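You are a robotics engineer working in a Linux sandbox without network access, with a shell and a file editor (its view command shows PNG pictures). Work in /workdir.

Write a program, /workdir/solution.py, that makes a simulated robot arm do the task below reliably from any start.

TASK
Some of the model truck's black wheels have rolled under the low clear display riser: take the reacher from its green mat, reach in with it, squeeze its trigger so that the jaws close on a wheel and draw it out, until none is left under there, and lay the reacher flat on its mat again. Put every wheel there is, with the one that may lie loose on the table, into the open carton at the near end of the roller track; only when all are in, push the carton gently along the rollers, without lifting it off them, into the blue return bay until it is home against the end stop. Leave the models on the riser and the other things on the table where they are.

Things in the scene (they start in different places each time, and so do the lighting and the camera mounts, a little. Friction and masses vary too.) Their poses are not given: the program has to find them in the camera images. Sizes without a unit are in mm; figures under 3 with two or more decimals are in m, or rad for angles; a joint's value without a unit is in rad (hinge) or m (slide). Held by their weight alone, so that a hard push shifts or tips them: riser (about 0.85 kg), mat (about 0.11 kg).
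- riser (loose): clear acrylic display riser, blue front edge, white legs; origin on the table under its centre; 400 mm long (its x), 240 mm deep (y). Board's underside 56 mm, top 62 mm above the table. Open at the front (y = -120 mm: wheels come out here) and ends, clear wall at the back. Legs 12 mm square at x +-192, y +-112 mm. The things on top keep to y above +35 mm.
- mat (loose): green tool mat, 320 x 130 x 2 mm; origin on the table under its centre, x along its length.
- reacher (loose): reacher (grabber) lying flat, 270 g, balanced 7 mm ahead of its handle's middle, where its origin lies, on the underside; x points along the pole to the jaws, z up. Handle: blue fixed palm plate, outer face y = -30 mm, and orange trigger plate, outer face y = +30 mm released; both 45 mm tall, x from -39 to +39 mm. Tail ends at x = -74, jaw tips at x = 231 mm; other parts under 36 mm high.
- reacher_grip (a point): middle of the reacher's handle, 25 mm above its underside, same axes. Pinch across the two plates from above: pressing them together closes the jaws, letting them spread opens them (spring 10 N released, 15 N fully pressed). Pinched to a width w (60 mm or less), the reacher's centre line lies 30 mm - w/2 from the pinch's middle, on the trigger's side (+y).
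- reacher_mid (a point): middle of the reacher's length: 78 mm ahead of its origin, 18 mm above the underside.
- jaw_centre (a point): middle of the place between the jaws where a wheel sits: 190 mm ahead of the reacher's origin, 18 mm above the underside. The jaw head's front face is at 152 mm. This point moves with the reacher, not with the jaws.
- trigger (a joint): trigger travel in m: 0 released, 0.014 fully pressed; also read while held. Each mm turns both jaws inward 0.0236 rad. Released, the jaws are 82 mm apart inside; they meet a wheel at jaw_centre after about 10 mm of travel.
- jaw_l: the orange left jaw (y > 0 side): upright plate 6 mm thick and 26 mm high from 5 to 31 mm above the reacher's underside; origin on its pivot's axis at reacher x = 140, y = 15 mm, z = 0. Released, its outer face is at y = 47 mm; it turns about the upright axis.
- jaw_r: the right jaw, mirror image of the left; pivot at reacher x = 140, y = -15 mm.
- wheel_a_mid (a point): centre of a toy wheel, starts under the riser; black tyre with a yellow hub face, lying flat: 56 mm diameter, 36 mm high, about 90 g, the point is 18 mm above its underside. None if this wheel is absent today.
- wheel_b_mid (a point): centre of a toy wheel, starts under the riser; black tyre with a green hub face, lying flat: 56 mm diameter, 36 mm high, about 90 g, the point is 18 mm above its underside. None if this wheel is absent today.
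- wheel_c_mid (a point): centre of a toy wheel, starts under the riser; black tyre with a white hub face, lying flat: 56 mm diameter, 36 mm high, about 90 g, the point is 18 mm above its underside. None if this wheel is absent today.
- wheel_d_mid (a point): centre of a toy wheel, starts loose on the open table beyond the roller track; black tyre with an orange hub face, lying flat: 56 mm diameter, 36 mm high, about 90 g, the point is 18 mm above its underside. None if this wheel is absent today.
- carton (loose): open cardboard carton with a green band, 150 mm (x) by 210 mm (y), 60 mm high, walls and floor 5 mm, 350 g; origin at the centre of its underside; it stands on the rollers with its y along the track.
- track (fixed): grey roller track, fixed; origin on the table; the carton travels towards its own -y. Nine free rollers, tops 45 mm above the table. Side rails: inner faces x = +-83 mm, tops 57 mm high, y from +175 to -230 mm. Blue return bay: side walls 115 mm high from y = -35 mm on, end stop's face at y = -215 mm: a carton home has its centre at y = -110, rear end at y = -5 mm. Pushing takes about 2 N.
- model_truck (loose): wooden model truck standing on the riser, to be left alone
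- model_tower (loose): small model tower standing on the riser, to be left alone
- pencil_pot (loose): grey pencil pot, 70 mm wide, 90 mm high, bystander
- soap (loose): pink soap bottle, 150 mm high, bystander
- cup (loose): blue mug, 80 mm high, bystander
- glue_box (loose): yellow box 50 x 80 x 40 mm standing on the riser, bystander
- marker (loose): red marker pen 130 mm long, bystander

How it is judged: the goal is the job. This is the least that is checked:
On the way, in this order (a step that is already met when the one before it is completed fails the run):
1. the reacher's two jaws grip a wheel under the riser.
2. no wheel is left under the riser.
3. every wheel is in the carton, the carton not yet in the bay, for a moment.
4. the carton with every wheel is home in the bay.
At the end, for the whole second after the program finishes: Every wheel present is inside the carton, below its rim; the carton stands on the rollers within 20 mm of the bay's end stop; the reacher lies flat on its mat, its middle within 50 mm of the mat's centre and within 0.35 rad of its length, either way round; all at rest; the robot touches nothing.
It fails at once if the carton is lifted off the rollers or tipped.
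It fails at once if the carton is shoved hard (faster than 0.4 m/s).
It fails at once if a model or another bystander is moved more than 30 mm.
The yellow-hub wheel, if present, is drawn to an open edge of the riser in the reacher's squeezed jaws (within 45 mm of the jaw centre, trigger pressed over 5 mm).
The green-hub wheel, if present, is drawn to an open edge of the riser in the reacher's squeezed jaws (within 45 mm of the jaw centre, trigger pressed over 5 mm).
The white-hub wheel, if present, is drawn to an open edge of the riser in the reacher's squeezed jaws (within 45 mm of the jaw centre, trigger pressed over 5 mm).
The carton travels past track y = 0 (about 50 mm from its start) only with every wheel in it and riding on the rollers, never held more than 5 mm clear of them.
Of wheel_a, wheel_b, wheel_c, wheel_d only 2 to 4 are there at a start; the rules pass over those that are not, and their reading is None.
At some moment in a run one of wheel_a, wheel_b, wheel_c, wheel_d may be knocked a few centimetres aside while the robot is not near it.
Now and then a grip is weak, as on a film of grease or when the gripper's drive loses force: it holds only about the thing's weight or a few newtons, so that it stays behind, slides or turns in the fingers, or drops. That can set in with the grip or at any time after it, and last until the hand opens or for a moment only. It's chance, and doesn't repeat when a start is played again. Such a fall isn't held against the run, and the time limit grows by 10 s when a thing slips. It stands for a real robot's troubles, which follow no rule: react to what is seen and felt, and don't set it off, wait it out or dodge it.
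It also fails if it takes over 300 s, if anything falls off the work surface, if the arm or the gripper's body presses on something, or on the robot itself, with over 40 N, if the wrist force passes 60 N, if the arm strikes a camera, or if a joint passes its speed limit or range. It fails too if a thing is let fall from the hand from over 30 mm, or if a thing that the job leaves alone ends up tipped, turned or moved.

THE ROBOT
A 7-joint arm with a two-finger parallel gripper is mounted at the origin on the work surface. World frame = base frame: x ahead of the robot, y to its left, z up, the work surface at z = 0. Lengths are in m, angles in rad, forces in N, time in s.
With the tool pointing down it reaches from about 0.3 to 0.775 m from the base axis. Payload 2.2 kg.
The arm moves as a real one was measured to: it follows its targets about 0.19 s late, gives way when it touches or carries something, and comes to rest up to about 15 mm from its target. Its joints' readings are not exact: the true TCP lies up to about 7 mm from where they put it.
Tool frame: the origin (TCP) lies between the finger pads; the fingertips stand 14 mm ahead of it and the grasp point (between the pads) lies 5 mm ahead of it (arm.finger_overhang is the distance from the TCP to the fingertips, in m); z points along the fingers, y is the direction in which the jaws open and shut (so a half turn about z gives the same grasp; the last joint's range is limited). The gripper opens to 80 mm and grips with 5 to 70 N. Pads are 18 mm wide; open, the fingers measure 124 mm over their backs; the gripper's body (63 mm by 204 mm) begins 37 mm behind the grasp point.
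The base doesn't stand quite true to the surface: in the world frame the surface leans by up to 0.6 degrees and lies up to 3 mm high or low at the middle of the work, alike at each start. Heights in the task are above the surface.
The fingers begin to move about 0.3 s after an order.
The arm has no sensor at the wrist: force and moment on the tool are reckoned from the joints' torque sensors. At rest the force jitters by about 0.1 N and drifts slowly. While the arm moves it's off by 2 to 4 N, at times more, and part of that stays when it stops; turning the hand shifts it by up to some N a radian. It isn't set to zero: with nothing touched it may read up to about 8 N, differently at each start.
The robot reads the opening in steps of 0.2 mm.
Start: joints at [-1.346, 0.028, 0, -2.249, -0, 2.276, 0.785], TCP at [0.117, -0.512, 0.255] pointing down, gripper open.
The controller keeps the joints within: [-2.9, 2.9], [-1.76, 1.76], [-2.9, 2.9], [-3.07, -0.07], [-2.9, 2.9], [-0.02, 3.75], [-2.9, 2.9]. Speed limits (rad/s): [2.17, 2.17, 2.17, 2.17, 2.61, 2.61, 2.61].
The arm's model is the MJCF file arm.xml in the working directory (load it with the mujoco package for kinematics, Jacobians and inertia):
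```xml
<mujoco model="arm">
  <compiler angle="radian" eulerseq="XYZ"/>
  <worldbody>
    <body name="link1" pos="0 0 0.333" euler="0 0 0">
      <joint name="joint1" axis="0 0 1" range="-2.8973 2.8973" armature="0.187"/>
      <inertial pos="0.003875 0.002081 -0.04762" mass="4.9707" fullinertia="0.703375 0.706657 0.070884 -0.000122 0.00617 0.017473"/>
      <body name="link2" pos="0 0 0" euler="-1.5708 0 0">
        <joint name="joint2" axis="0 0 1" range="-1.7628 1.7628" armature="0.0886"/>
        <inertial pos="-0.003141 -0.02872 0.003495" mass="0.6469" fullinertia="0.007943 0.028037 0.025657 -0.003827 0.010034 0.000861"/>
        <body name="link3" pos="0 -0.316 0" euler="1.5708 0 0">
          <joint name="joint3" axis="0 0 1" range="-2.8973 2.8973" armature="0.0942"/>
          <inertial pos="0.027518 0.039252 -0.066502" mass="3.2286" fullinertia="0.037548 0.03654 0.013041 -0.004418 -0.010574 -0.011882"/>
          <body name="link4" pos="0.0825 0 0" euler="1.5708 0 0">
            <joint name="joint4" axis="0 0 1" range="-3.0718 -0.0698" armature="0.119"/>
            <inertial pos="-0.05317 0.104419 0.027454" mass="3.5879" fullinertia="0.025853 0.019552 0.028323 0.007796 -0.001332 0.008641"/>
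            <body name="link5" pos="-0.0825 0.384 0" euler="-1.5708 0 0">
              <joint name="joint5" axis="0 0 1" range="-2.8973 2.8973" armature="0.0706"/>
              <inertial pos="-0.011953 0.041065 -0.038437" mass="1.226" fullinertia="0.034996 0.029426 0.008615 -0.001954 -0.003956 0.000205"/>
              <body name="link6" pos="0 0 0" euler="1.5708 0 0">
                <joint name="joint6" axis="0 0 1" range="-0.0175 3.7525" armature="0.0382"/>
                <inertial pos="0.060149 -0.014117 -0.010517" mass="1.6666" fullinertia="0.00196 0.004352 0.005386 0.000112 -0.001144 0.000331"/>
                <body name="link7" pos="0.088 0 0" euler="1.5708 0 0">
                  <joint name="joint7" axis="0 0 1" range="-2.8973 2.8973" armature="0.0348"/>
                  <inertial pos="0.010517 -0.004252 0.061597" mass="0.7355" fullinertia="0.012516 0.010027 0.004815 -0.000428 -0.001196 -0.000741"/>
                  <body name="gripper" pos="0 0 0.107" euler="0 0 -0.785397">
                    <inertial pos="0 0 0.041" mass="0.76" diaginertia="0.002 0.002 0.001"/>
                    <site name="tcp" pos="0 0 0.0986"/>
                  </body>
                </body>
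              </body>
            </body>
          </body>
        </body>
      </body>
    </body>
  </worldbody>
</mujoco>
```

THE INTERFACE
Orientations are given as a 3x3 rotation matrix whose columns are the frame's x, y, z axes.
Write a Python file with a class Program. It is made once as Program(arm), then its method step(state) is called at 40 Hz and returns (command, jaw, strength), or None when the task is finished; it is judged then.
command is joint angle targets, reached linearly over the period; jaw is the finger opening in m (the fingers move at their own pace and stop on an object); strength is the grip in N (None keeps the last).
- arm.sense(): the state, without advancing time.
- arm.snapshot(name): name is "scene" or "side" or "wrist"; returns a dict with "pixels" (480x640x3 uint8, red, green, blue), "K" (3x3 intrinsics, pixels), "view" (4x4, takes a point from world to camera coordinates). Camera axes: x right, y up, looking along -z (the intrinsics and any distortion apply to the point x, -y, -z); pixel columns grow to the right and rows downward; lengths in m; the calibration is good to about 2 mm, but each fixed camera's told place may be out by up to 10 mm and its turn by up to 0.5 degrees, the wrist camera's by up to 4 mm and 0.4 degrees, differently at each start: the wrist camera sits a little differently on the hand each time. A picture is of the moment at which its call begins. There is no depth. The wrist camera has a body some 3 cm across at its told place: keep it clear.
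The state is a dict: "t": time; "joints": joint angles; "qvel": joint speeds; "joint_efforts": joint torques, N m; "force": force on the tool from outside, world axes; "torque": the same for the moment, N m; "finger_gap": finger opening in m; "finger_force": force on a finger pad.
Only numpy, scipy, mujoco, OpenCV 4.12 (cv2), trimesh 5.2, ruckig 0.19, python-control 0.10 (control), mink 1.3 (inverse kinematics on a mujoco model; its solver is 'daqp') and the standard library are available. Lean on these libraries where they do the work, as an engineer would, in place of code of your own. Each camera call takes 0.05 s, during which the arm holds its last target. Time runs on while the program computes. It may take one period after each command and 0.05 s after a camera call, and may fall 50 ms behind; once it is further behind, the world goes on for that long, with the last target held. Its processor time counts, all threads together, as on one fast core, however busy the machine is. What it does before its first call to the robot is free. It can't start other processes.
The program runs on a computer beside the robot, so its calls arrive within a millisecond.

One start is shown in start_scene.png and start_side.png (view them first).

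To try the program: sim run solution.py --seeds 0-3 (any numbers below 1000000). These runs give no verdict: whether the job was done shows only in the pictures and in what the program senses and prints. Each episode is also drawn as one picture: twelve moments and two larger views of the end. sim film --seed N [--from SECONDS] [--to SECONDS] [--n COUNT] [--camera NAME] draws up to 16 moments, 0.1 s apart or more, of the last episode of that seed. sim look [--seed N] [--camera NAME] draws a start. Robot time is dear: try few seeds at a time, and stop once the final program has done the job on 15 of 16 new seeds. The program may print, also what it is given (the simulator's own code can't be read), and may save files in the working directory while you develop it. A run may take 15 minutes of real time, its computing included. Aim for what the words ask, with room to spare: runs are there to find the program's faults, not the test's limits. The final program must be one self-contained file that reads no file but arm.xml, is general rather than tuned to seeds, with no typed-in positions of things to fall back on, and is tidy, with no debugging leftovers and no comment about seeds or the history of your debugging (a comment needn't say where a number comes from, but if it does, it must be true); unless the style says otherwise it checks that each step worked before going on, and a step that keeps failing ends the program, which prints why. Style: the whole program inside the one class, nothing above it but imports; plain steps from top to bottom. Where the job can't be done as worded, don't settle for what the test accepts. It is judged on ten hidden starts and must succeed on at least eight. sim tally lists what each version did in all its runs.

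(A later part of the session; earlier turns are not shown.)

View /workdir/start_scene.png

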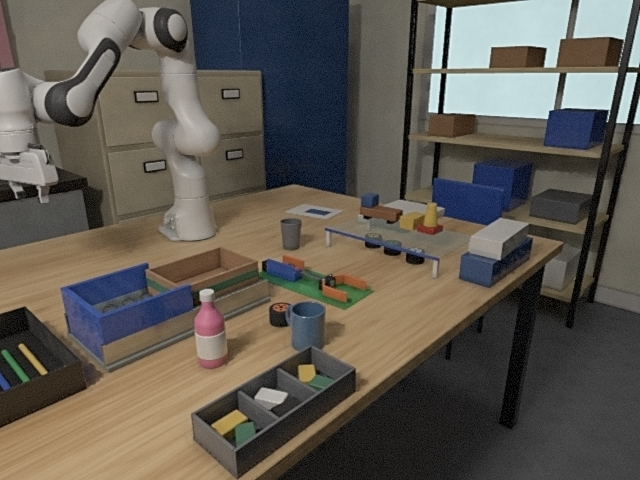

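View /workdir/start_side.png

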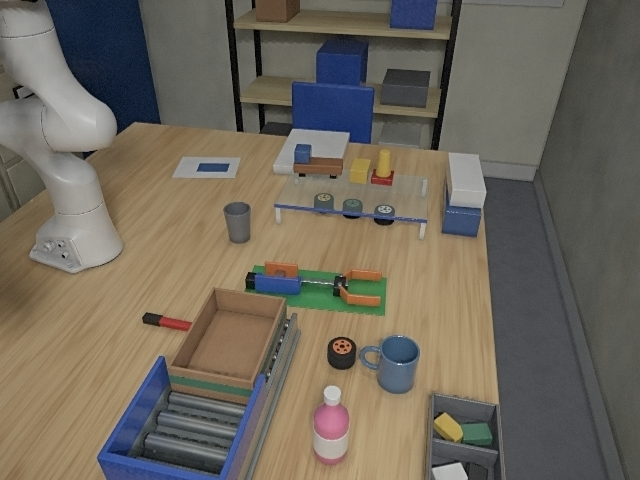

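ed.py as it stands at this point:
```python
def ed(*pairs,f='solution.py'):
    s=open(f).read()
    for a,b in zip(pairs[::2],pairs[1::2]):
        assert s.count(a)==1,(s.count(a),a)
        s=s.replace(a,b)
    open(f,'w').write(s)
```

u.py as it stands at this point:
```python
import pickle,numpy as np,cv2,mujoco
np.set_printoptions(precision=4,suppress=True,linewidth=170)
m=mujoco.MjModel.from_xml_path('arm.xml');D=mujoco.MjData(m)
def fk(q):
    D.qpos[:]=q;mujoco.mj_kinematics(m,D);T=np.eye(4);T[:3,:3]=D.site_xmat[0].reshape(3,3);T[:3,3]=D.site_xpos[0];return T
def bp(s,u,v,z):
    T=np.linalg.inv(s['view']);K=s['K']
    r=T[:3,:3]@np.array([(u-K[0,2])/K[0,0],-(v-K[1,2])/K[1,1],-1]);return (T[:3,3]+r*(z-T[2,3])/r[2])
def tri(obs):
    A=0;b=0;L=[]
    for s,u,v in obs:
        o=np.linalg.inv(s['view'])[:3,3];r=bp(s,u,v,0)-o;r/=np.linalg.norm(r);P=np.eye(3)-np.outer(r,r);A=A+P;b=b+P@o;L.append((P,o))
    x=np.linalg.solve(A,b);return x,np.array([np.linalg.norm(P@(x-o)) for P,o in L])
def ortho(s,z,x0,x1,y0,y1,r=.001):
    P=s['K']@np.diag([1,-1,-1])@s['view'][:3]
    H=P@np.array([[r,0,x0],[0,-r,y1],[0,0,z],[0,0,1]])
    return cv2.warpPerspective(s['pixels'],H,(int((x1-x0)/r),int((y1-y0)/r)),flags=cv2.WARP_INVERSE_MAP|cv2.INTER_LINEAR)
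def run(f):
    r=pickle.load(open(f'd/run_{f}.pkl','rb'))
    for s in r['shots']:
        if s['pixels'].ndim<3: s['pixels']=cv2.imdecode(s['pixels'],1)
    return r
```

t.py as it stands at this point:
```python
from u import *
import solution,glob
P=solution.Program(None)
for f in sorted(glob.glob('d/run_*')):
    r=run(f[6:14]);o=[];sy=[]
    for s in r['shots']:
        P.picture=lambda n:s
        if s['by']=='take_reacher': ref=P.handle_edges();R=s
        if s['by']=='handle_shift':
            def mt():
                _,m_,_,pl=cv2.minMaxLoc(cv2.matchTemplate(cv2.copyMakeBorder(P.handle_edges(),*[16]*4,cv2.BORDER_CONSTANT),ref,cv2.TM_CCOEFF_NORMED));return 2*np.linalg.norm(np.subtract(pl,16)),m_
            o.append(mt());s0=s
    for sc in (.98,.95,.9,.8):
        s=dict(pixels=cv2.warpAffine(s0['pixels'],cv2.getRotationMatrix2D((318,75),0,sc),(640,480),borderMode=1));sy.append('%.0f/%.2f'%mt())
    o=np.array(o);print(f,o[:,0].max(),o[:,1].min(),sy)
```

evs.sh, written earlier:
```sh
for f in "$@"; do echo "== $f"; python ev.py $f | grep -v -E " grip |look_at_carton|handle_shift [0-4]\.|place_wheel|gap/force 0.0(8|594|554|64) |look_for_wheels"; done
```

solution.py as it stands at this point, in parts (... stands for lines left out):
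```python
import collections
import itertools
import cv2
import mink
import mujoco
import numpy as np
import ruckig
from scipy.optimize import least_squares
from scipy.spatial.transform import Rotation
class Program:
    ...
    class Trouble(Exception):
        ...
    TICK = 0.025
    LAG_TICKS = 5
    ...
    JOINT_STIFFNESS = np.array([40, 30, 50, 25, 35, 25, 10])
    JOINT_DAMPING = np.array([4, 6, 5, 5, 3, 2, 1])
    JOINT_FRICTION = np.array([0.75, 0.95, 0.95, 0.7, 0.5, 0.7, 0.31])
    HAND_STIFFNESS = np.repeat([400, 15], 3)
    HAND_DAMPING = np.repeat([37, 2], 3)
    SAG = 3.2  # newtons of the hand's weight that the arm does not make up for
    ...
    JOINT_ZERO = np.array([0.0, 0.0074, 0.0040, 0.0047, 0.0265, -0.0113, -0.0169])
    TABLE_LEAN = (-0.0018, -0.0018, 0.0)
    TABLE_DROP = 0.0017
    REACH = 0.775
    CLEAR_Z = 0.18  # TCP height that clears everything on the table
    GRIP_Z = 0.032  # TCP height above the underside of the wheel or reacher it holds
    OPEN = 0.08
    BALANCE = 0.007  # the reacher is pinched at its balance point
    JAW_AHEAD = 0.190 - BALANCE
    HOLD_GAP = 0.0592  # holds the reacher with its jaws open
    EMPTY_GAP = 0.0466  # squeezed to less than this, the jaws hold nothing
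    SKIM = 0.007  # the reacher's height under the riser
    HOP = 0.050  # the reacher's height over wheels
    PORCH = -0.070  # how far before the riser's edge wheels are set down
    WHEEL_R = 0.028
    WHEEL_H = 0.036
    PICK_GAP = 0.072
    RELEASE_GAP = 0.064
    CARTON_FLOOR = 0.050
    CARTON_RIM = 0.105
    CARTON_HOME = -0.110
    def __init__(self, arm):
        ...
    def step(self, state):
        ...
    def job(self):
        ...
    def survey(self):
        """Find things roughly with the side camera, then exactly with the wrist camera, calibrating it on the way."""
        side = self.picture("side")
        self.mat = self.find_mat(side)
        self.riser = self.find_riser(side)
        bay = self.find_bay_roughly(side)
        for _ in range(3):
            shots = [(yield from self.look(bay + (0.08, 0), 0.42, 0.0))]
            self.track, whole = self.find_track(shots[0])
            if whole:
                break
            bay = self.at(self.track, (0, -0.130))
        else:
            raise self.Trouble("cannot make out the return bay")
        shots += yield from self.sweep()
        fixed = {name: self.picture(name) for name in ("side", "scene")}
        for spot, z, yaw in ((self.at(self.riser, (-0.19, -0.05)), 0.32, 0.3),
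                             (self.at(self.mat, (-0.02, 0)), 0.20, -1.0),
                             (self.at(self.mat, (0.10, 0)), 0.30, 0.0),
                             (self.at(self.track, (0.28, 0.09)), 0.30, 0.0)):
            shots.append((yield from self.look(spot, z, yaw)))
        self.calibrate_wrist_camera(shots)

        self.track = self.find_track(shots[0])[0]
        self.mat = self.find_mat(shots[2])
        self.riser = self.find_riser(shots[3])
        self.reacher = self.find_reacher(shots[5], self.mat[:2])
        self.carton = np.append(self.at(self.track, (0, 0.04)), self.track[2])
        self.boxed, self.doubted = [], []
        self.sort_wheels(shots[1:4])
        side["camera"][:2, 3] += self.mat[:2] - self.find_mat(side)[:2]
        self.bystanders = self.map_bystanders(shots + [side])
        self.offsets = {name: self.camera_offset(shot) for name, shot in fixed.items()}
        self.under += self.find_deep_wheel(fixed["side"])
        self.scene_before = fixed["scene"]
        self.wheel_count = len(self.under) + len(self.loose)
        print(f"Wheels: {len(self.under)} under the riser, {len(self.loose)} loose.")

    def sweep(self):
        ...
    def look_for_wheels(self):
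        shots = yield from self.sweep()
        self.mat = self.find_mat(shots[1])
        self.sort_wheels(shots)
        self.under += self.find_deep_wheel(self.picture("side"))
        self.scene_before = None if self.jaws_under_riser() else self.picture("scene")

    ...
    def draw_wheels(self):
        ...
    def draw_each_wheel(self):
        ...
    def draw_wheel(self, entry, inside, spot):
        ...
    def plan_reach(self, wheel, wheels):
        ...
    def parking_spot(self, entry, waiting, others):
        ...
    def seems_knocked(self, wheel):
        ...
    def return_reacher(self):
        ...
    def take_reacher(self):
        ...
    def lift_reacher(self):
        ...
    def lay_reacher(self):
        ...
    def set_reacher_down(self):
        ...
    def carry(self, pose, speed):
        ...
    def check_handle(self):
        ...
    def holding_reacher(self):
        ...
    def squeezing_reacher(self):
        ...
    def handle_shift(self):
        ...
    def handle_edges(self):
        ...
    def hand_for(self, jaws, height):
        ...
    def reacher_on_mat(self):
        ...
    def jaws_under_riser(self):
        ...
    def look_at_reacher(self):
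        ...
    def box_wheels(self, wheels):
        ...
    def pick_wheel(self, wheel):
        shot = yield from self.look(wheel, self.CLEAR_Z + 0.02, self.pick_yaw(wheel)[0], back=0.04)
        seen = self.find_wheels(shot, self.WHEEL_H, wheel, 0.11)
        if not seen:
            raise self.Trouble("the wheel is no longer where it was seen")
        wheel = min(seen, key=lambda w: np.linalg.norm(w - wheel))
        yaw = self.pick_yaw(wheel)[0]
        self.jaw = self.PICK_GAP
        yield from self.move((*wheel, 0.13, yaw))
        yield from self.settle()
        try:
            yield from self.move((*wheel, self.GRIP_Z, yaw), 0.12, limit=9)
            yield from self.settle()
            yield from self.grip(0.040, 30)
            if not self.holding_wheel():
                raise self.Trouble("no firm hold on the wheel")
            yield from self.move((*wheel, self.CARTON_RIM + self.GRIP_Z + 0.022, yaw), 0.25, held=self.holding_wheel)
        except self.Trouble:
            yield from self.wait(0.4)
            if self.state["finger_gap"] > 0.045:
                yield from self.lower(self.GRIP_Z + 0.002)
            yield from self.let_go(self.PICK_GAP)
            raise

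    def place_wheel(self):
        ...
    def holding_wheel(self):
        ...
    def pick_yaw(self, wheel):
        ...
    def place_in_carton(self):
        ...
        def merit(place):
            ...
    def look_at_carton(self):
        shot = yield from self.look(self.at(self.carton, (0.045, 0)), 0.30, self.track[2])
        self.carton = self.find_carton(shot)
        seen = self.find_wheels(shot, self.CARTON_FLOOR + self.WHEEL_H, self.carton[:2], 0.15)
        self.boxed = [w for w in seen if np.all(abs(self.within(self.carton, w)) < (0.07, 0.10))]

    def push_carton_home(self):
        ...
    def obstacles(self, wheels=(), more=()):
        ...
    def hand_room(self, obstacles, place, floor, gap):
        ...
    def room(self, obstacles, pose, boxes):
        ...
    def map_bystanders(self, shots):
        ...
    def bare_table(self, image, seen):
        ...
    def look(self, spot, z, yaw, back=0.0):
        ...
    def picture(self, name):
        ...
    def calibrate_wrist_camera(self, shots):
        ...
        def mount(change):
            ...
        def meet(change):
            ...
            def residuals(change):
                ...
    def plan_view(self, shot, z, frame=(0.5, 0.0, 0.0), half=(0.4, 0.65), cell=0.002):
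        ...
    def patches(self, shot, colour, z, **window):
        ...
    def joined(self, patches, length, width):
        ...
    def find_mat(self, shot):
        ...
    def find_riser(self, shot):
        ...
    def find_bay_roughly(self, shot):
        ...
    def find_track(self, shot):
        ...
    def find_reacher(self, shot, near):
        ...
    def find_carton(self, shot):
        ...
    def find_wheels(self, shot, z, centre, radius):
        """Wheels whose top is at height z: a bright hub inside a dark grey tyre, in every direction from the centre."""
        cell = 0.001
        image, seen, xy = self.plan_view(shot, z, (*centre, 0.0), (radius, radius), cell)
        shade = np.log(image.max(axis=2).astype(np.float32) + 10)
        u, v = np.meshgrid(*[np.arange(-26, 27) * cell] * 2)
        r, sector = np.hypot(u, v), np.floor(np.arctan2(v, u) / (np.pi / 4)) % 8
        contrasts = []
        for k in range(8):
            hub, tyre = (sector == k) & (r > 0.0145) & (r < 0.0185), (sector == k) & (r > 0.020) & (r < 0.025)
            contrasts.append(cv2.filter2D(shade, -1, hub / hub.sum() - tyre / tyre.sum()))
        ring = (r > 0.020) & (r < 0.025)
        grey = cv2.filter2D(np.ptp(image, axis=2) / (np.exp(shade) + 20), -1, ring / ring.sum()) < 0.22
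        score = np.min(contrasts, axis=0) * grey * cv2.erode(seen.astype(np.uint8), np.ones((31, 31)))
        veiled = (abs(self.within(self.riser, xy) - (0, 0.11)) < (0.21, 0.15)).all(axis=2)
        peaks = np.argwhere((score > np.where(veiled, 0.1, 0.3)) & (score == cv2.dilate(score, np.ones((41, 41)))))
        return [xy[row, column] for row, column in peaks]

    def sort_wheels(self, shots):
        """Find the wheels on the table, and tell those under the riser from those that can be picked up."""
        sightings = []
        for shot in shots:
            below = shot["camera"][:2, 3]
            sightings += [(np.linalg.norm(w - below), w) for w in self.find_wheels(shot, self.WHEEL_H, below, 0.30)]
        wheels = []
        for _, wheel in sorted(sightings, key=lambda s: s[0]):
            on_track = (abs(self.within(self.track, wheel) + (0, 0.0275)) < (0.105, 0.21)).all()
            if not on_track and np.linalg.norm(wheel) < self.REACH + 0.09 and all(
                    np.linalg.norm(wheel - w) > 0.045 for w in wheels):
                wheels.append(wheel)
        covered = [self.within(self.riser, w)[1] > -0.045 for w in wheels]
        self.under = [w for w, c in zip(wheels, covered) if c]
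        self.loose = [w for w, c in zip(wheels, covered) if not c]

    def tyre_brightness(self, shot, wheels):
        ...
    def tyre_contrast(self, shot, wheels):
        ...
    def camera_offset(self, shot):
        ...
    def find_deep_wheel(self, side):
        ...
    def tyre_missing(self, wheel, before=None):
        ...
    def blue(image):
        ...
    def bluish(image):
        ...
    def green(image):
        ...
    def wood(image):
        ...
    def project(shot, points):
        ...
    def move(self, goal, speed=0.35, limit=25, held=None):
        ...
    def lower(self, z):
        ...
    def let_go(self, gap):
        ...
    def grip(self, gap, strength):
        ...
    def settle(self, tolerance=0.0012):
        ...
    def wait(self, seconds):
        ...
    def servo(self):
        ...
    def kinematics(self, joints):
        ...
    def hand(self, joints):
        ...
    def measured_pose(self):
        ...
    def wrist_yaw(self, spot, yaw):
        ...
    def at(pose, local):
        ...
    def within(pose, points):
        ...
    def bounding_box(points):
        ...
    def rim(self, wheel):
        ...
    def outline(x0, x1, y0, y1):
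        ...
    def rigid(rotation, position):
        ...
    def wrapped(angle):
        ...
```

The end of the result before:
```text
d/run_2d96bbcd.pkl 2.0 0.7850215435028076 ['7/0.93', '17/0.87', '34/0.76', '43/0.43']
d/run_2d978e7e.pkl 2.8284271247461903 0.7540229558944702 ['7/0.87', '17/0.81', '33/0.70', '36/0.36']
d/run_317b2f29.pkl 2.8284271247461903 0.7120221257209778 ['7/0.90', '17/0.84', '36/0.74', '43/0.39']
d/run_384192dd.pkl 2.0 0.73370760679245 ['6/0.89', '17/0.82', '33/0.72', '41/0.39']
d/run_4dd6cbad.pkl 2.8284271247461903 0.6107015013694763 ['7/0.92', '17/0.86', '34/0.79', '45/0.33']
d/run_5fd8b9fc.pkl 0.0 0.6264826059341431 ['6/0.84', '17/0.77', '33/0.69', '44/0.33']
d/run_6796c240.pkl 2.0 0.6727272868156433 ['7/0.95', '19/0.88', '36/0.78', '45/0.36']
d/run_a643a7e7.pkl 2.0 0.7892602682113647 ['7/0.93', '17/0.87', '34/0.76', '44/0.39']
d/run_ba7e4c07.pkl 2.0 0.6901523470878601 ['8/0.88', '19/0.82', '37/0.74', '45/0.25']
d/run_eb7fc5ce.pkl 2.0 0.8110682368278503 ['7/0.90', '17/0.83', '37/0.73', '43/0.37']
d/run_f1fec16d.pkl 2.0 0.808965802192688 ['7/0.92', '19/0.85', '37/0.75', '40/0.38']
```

```bash
cd /workdir; sed -i 's/match > 0.5/match > 0.4/' solution.py
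cat > inj.py <<'E'

Dev=Program
class Program(Dev):
    def note(s,*a):
        super().note(*a)
        if not hasattr(s,'todo'): s.todo=list(FAULTS); s.fault=None
        if s.todo and a[0].strip()==s.todo[0][0]:
            _,d,kind=s.todo.pop(0); s.fault=(s.state['t']+d,kind)
    def step(s,st):
        r=super().step(st)
        if r is not None and getattr(s,'fault',None) and st['t']>s.fault[0]:
            if s.fault[1]=='drop':
                if st['t']>s.fault[0]+.25: s.fault=None
                return r[0],.066,r[2]
            if s.jaw>.07: s.fault=None
            return r[0],r[1],5
        return r
E
mk(){ (cat solution.py devtail.py; echo "FAULTS=$2"; cat inj.py) > inj$1.py; }
mk A "[('plan',0.6,'drop'),('place_wheel',0.7,'drop')]"; mk B "[('draw_wheel',3.3,'limp'),('place_wheel',1.0,'drop')]"; mk C "[('lay_reacher',0.3,'drop'),('place_wheel',1.4,'drop')]"
sim run injA.py --seeds 0 > oA & sim run injB.py --seeds 4 > oB & sim run injC.py --seeds 9 > oC; wait; cat oA oB oC
```

```text
seed 0: ran (184.27 s, 6.42 s of it while the program computed)
  peaks (forces smoothed over 0.04 s; joint_speed as a share of its limit): {'wrist_N': 20.09, 'joint_speed': 0.63}
  printed:
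    Wheels: 2 under the riser, 0 loose.
    28 s, drawing the wheels out: the grip gave way
    68 s, drawing the wheels out: the wheel has moved since it was seen
    127 s, boxing the wheels: the wheel fell on the way to the carton
    Done at 182 s: 2 wheels in the carton, carton home.
    d/run_f1fec16d.pkl
seed 0 drawn, picture: /workdir/pics/film_34_0.png
1 run
seed 4: ran (124.8 s, 4.7 s of it while the program computed)
  peaks (forces smoothed over 0.04 s; joint_speed as a share of its limit): {'wrist_N': 4.72, 'joint_speed': 0.68}
  printed:
    Wheels: 2 under the riser, 0 loose.
    33 s, drawing the wheels out: the grip gave way
    93 s, boxing the wheels: the wheel fell on the way to the carton
    Giving up at 123 s: only 1 of 2 wheels are in the carton, and the rest cannot be found
    d/run_2d978e7e.pkl
seed 4 drawn, picture: /workdir/pics/film_33_4.png
1 run
seed 9: ran (139.96 s, 4.83 s of it while the program computed)
  peaks (forces smoothed over 0.04 s; joint_speed as a share of its limit): {'wrist_N': 19.37, 'joint_speed': 0.72}
  printed:
    Wheels: 2 under the riser, 1 loose.
    52 s, drawing the wheels out: the grip gave way
    Done at 138 s: 2 wheels in the carton, carton home.
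    d/run_ba7e4c07.pkl
seed 9 drawn, picture: /workdir/pics/film_35_9.png
1 run
```

```bash
cd /workdir; bash evs.sh ba7e4c07 | tail -48; bash evs.sh 2d978e7e | sed -n 5,50p
```

View /workdir/pics/film_33_4.png

View /workdir/pics/film_35_9.png

```text
== ba7e4c07
   0.0 survey
  14.6    find_reacher [ 0.4877 -0.0191  0.0161]
  14.6    mat [ 0.57   -0.0173  0.0159] riser [ 0.582   0.2193 -0.0152] track [ 0.4879 -0.3368 -0.0145] under [0.0057 0.0722] [-0.0795  0.081 ] loose [ 0.6607 -0.1762]
  14.6 take_reacher
  18.9    find_reacher [ 0.4863 -0.0197  0.0157]
  23.4    plan [0.0057 0.0722] 0.0 0.0101
  23.4    plan [-0.0795  0.081 ] 0.0 0.0102
  27.0    tyre under 0.0
  27.0 draw_wheel [0.5866 0.1492 1.5556] [0.5888 0.2914 1.5556] [0.6809 0.1478 1.5556]
  29.7    gap/force 0.0476 27.9899
  35.2    plan [-0.0795  0.081 ] 0.0 0.0236
  36.8    tyre parked 0.0
  38.1    tyre under 0.0
  38.1 draw_wheel [0.5015 0.1505 1.5556] [0.5038 0.3014 1.5556] [0.5809 0.1493 1.5556]
  40.8    gap/force 0.0476 27.9902
  46.3 lay_reacher
  47.0 set_reacher_down
  51.6    find_reacher [ 0.5642 -0.0408  1.2754]
  56.0    mat [ 0.5699 -0.0177  0.0235] riser [ 0.582   0.2193 -0.0152] track [ 0.4879 -0.3368 -0.0145] under loose [ 0.6176 -0.1396]
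  56.0 take_reacher
  58.4    find_reacher [ 0.5643 -0.0414  1.2827]
  62.9 lay_reacher
  64.9 set_reacher_down
  69.1    find_reacher [ 0.4969 -0.0183  0.0116]
  74.3    mat [ 0.57   -0.0173  0.0159] riser [ 0.582   0.2193 -0.0152] track [ 0.4879 -0.3368 -0.0145] under loose [ 0.6172 -0.1399] [0.5747 0.1447] [0.6747 0.1437]
  77.3    carton [-0.0001  0.053 ] 0.01 boxed []
  77.3 pick_wheel [ 0.6172 -0.1399]
  77.3    yaw,room [0.0271 0.0207]
  78.8    yaw,room [0.0271 0.0207]
  83.2    slot [-0.034 -0.042] -0.0045
  89.8    carton [-0.001  0.054] 0.02 boxed [[-0.0332 -0.0368]]
  89.8 pick_wheel [0.5747 0.1447]
  89.8    yaw,room [-1.5533  0.02  ]
  92.1    yaw,room [-1.5517  0.02  ]
  96.6    slot [ 0.034 -0.042] 0.0055
 104.3    carton [-0.001  0.054] 0.02 boxed [[ 0.0348 -0.0422] [-0.0332 -0.0368]]
 104.3 pick_wheel [0.6747 0.1437]
 104.3    yaw,room [-1.3901  0.0201]
 106.5    yaw,room [-1.3901  0.0201]
 111.0    slot [0.034 0.042] 0.0055
 117.5    carton [-0.001   0.0539] 0.02 boxed [[ 0.0348 -0.0422] [-0.0332 -0.0368] [ 0.0332  0.0418]]
 122.8    mat [ 0.57   -0.0172  0.0147] riser [ 0.582   0.2193 -0.0152] track [ 0.4879 -0.3368 -0.0145] under loose
 125.8    carton [-0.001   0.0539] 0.02 boxed [[ 0.0348 -0.0422] [-0.0332 -0.0368] [ 0.0332  0.0418]]
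 125.8 push_carton_home
 138.3    carton [-0.001  -0.1076] -0.01 boxed [[ 0.035  -0.0422] [-0.0321 -0.0388]]
  14.5 take_reacher
  18.2    find_reacher [ 0.5254 -0.0334  0.    ]
  22.7    plan [0.0802 0.0943] 0.0 0.0111
  22.7    plan [-0.0059  0.0929] 0.0 0.0111
  26.4    tyre under 0.0233
  26.4 draw_wheel [0.6922 0.1619 1.6011] [0.6873 0.3261 1.6011] [0.7121 0.1625 1.6011]
  29.2    gap/force 0.0486 27.9885
  29.7 set_reacher_down
  33.3    find_reacher [0.6932 0.1127 1.5962]
  38.1    mat [ 0.5965 -0.0294 -0.0137] riser [0.61   0.2294 0.0303] track [ 0.4754 -0.3191 -0.0309] under [-0.0064  0.0931] [0.0762 0.0796] loose
  38.1 take_reacher
  40.1    find_reacher [0.693  0.1121 1.599 ]
  47.5    plan [0.0792 0.0796] 0.0 0.0106
  47.5    plan [-0.0094  0.0931] 0.0 0.0107
  49.1 draw_wheel [0.6913 0.1619 1.6011] [0.6867 0.3114 1.6011] [0.7121 0.1625 1.6011]
  51.9    gap/force 0.0476 27.9842
  56.8    plan [-0.0064  0.0931] 0.0 0.0275
  58.0    tyre parked 0.0667
  59.3 draw_wheel [0.6057 0.1593 1.6011] [0.6007 0.3223 1.6011] [0.6121 0.1595 1.6011]
  62.2    gap/force 0.0476 27.9848
  67.0 lay_reacher
  69.4 set_reacher_down
  74.8    find_reacher [ 0.5195 -0.0278 -0.0083]
  80.0    mat [ 0.5965 -0.0293 -0.0116] riser [0.61   0.2294 0.0303] track [ 0.4754 -0.3191 -0.0309] under loose [0.6058 0.1532] [0.7058 0.1562]
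  83.0    carton [0.    0.037] 0.0 boxed []
  83.0 pick_wheel [0.7058 0.1562]
  83.0    yaw,room [-1.4822  0.02  ]
  85.4    yaw,room [-1.4822  0.02  ]
  89.9    slot [-0.034 -0.042] -0.0309
  98.4    mat [ 0.5967 -0.0291 -0.0154] riser [0.61   0.2294 0.0303] track [ 0.4754 -0.3191 -0.0309] under loose [0.6058 0.1532]
 101.4    carton [0.    0.034] 0.0 boxed []
 101.4 pick_wheel [0.6058 0.1532]
 101.4    yaw,room [-1.3523  0.0218]
 103.7    yaw,room [-1.3523  0.0218]
 108.2    slot [-0.034 -0.042] -0.0309
 114.9    carton [0.    0.035] 0.0 boxed [[-0.0347 -0.0441]]
 120.2    mat [ 0.5968 -0.0292 -0.0161] riser [0.61   0.2294 0.0303] track [ 0.4754 -0.3191 -0.0309] under loose
 123.2    carton [0.    0.035] 0.0 boxed [[-0.0347 -0.0441]]
```

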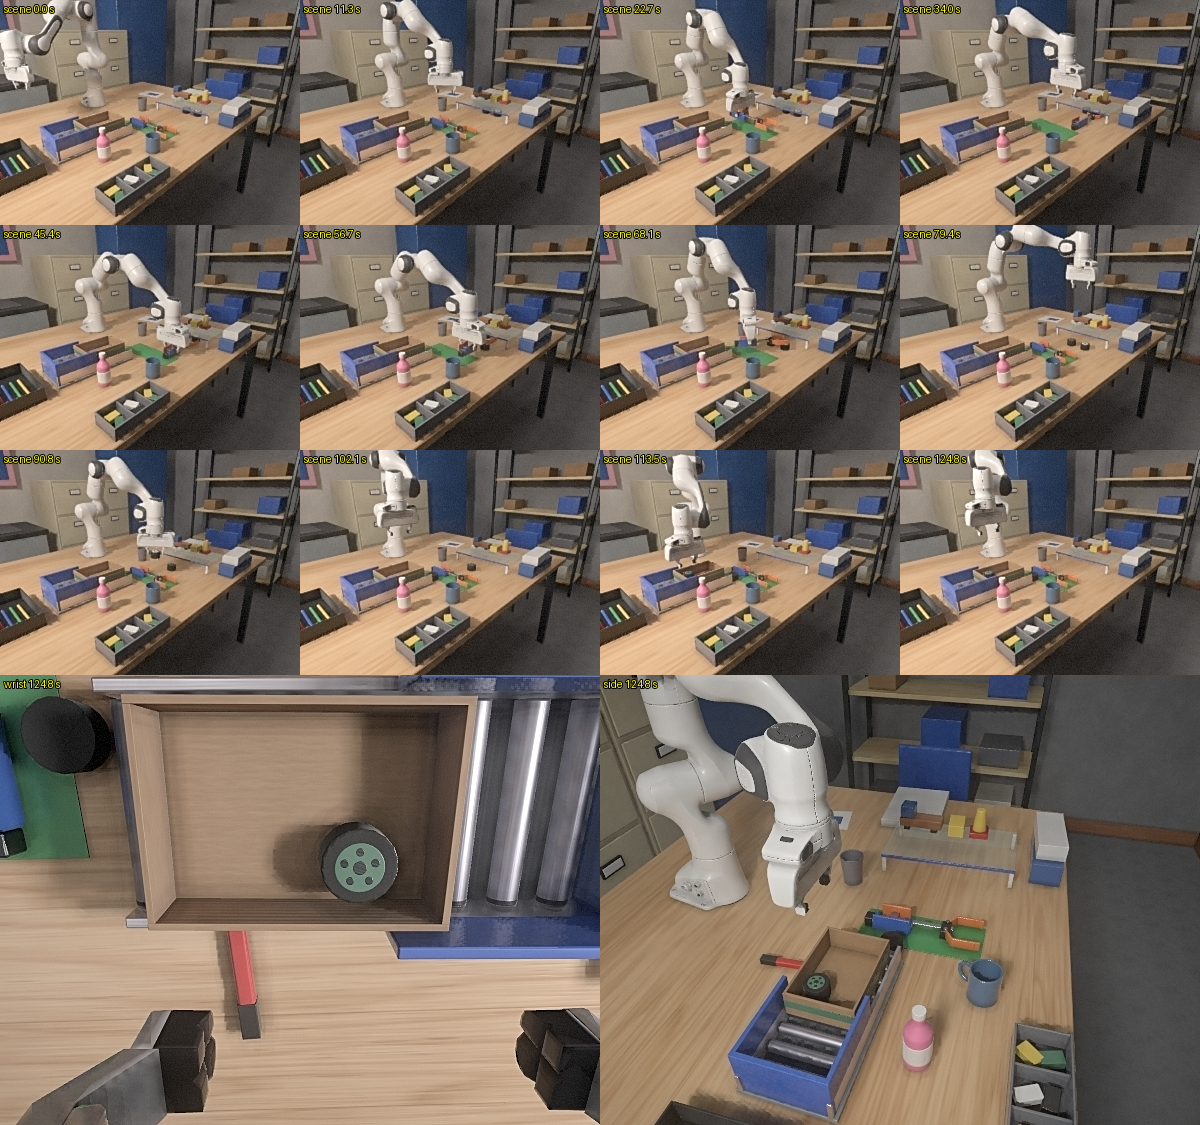

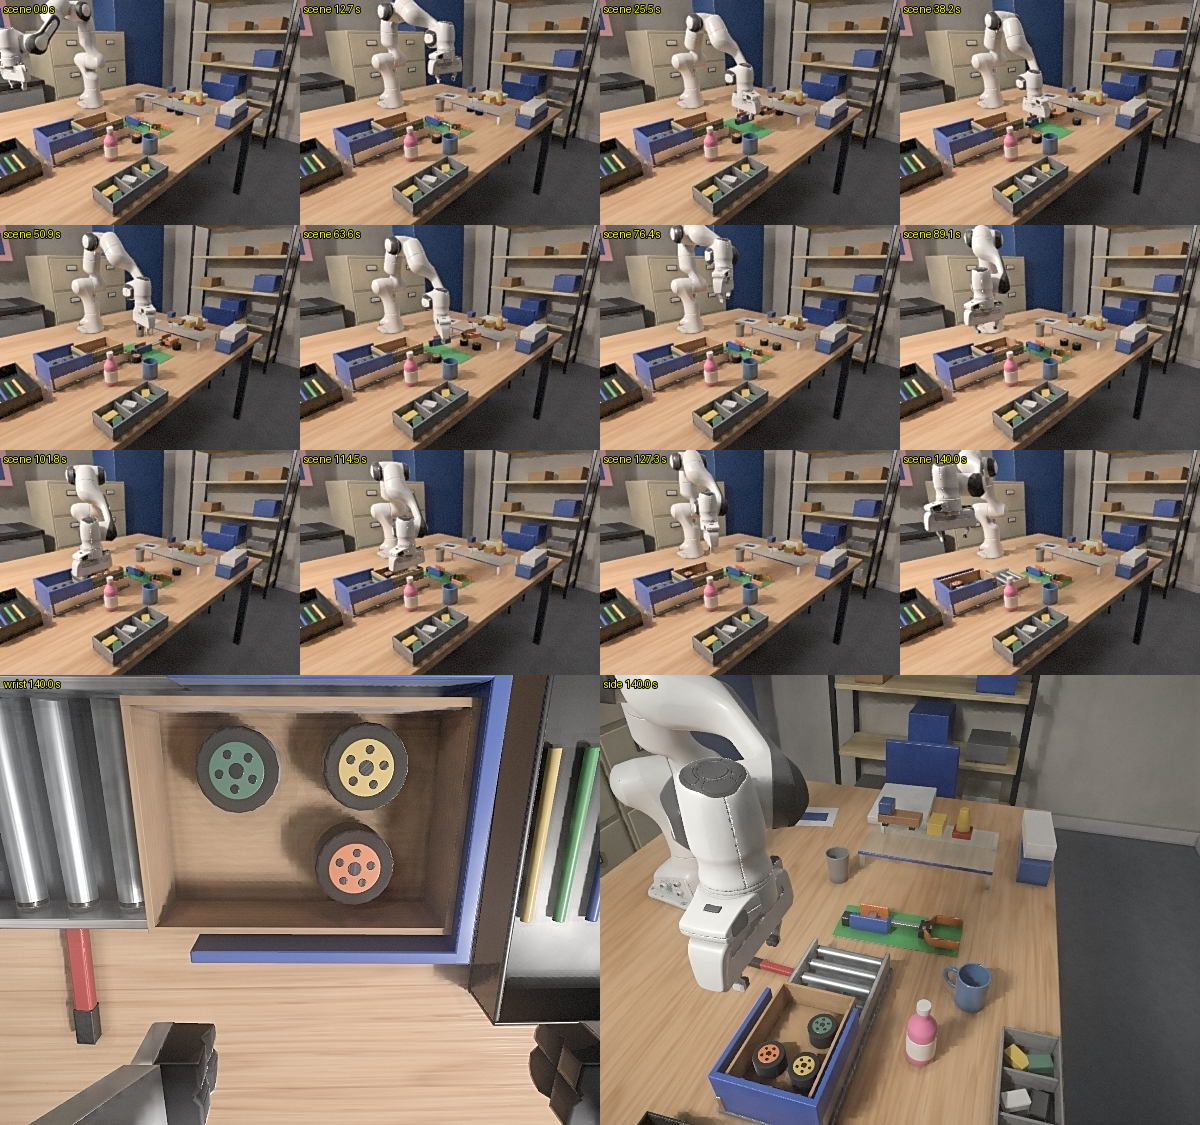

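```bash
cd /workdir; python - <<'E'
from ed import ed
s=open('solution.py').read()
def seg(a,b): i=s.index(a);return s[i:s.index(b,i)]
ed('''        shade = np.log(image.max(axis=2).astype(np.float32) + 10)
        u, v''','''        value, colour = image.max(axis=2).astype(np.float32), np.ptp(image, axis=2)
        shade = np.log(value + colour + 10)
        u, v''',"np.ptp(image, axis=2) / (np.exp(shade) + 20)","colour / (value + 30)",
"a bright hub inside a dark grey tyre, in every direction from the centre","a bright or coloured hub with dark grey tyre all round it",
"np.where(veiled, 0.1, 0.3)","np.where(veiled, 0.15, 0.25)",
'''    def sort_wheels(self, shots):
        """Find the wheels on the table, and tell those under the riser from those that can be picked up."""
        sightings = []
        for shot in shots:
            below = shot["camera"][:2, 3]
            sightings += [(np.linalg.norm(w - below), w) for w in self.find_wheels(shot, self.WHEEL_H, below, 0.30)]
''','''    def find_upturned_wheels(self, shot, z, centre, radius):
        """A wheel that fell may lie hub down: a plain black disc, away from the bystanders."""
        image, seen, xy = self.plan_view(shot, z, (*centre, 0.0), (radius, radius), 0.001)
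        value = image.max(axis=2)
        black = seen & (value < 0.5 * np.median(value[seen])) & (np.ptp(image, axis=2) < 0.16 * (value + 30.0))
        black = cv2.morphologyEx(black.astype(np.uint8), cv2.MORPH_CLOSE, np.ones((3, 3)))
        inset = cv2.distanceTransform(black, cv2.DIST_L2, 5)
        count, labels = cv2.connectedComponents((inset > 23).astype(np.uint8))
        discs = [xy[labels == i].mean(axis=0) for i in range(1, count) if inset[labels == i].max() < 33]
        tall = self.bystanders[self.bystanders[:, 2] > 0.09, :2]
        return [disc for disc in discs if np.linalg.norm(tall - disc, axis=1).min(initial=1.0) > 0.03]

    def sort_wheels(self, shots, finders):
        """Find the wheels on the table, and tell those under the riser from those that can be picked up."""
        sightings = []
        for shot, find in itertools.product(shots, finders):
            below = shot["camera"][:2, 3]
            sightings += [(np.linalg.norm(wheel - below), wheel) for wheel in find(shot, self.WHEEL_H, below, 0.30)]
''',
"self.sort_wheels(shots[1:4])","self.sort_wheels(shots[1:4], [self.find_wheels])",
'''        self.sort_wheels(shots)
        self.under += self.find_deep_wheel(self.picture("side"))
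''','''        side = self.picture("side")
        for finders in ([self.find_wheels], [self.find_wheels, self.find_upturned_wheels]):
            self.sort_wheels(shots, finders)
            self.under += self.find_deep_wheel(side)
            if len(self.under + self.loose + self.boxed) >= self.wheel_count:
                break
''',
'''        seen = self.find_wheels(shot, self.WHEEL_H, wheel, 0.11)
''','''        window = shot, self.WHEEL_H, wheel, 0.11
        seen = self.find_wheels(*window) + self.find_upturned_wheels(*window)
''',
'''        seen = self.find_wheels(shot, self.CARTON_FLOOR + self.WHEEL_H, self.carton[:2], 0.15)
''','''        window = shot, self.CARTON_FLOOR + self.WHEEL_H, self.carton[:2], 0.15
        seen = self.find_wheels(*window) + self.find_upturned_wheels(*window)
''')
E
cat > t.py <<'E'
from u import *
import glob,types,re
src=open('solution.py').read().replace("return [xy[row, column] for row, column in peaks]","return [(*xy[row, column].round(3),round(float(score[row,column]),2),int(veiled[row,column])) for row, column in peaks]").replace("np.where(veiled, 0.15, 0.25)",".06")
M={};exec(src,M);P=M['Program'](None)
for f in sorted(glob.glob('d/run_*')):
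    r=run(f[6:14]);vars(P).update(r['v']);sc=[];up=[]
    for s in r['shots']:
        if s['by']!='look':continue
        z=s['hand'][2,3];c=s['camera'][:2,3]
        if abs(z-.36)<.01 or abs(z-.2)<.005:
            a=(s,.036,c,.3);ok=lambda w:np.linalg.norm(w[:2])<.865 and not (abs(P.within(P.track,w[:2])+(0,.0275))<(.105,.21)).all()
        elif abs(z-.3)<.01 and s['t']>16: a=(s,.086,c,.2);ok=lambda w:(abs(P.within(P.track,w[:2])+(0,.0275))<(.07,.18)).all()
        else: continue
        sc+=[(*w,round(s['t'])) for w in P.find_wheels(*a) if ok(w)];up+=[(round(s['t']),w.round(3)) for w in P.find_upturned_wheels(*a) if ok(w)]
    sc.sort(key=lambda w:w[2]);print(f,len(sc),[tuple(map(float,w)) for w in sc[:5]],'UP',up)
E
python t.py
```

```text
d/run_2d96bbcd.pkl 69 [(0.559, 0.35, 0.07, 1.0, 7.0), (0.562, 0.342, 0.07, 1.0, 49.0), (0.562, 0.342, 0.07, 1.0, 70.0), (0.549, -0.436, 0.07, 0.0, 175.0), (0.478, -0.287, 0.08, 0.0, 142.0)] UP []
d/run_2d978e7e.pkl 25 [(0.493, -0.396, 0.07, 0.0, 101.0), (0.458, -0.395, 0.07, 0.0, 101.0), (0.429, -0.392, 0.07, 0.0, 101.0), (0.493, -0.394, 0.07, 0.0, 115.0), (0.429, -0.47, 0.07, 0.0, 123.0)] UP [(97, array([ 0.539, -0.1  ])), (119, array([ 0.539, -0.1  ]))]
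d/run_317b2f29.pkl 54 [(0.45, -0.478, 0.06, 0.0, 107.0), (0.458, -0.403, 0.07, 0.0, 107.0), (0.513, -0.4, 0.07, 0.0, 107.0), (0.482, -0.403, 0.07, 0.0, 125.0), (0.453, -0.478, 0.07, 0.0, 142.0)] UP []
d/run_384192dd.pkl 44 [(0.49, -0.422, 0.06, 0.0, 143.0), (0.488, -0.421, 0.06, 0.0, 151.0), (0.441, -0.352, 0.06, 0.0, 163.0), (0.452, -0.416, 0.07, 0.0, 86.0), (0.488, -0.42, 0.07, 0.0, 99.0)] UP []
d/run_4dd6cbad.pkl 57 [(0.439, -0.501, 0.06, 0.0, 149.0), (0.544, -0.37, 0.06, 0.0, 149.0), (0.445, -0.5, 0.06, 0.0, 163.0), (0.505, 0.004, 0.07, 0.0, 56.0), (0.441, -0.501, 0.07, 0.0, 124.0)] UP []
d/run_5fd8b9fc.pkl 25 [(0.503, 0.011, 0.07, 0.0, 6.0), (0.492, -0.412, 0.07, 0.0, 62.0), (0.462, -0.411, 0.07, 0.0, 62.0), (0.529, 0.012, 0.08, 0.0, 6.0), (0.432, -0.41, 0.08, 0.0, 62.0)] UP [(45, array([0.305, 0.113])), (80, array([0.305, 0.113]))]
d/run_6796c240.pkl 38 [(0.485, -0.368, 0.06, 0.0, 132.0), (0.46, -0.41, 0.08, 0.0, 51.0), (0.509, -0.409, 0.08, 0.0, 51.0), (0.557, -0.513, 0.08, 0.0, 152.0), (0.512, -0.409, 0.1, 0.0, 65.0)] UP []
d/run_a643a7e7.pkl 25 [(0.455, -0.403, 0.08, 0.0, 49.0), (0.526, -0.404, 0.09, 0.0, 49.0), (0.53, -0.404, 0.1, 0.0, 63.0), (0.451, -0.404, 0.12, 0.0, 63.0), (0.443, -0.404, 0.12, 0.0, 77.0)] UP []
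d/run_ba7e4c07.pkl 39 [(0.744, -0.128, 0.06, 0.0, 54.0), (0.744, -0.128, 0.06, 0.0, 73.0), (0.744, -0.129, 0.06, 0.0, 121.0), (0.444, -0.449, 0.06, 0.0, 126.0), (0.475, -0.004, 0.07, 0.0, 6.0)] UP []
d/run_eb7fc5ce.pkl 38 [(0.496, 0.003, 0.06, 0.0, 11.0), (0.447, -0.415, 0.06, 0.0, 17.0), (0.528, -0.427, 0.06, 0.0, 68.0), (0.53, -0.427, 0.07, 0.0, 30.0), (0.49, -0.422, 0.07, 0.0, 68.0)] UP []
d/run_f1fec16d.pkl 34 [(0.446, -0.415, 0.06, 0.0, 149.0), (0.534, -0.458, 0.07, 0.0, 117.0), (0.533, -0.418, 0.07, 0.0, 162.0), (0.479, -0.416, 0.07, 0.0, 162.0), (0.445, -0.415, 0.07, 0.0, 162.0)] UP []
```

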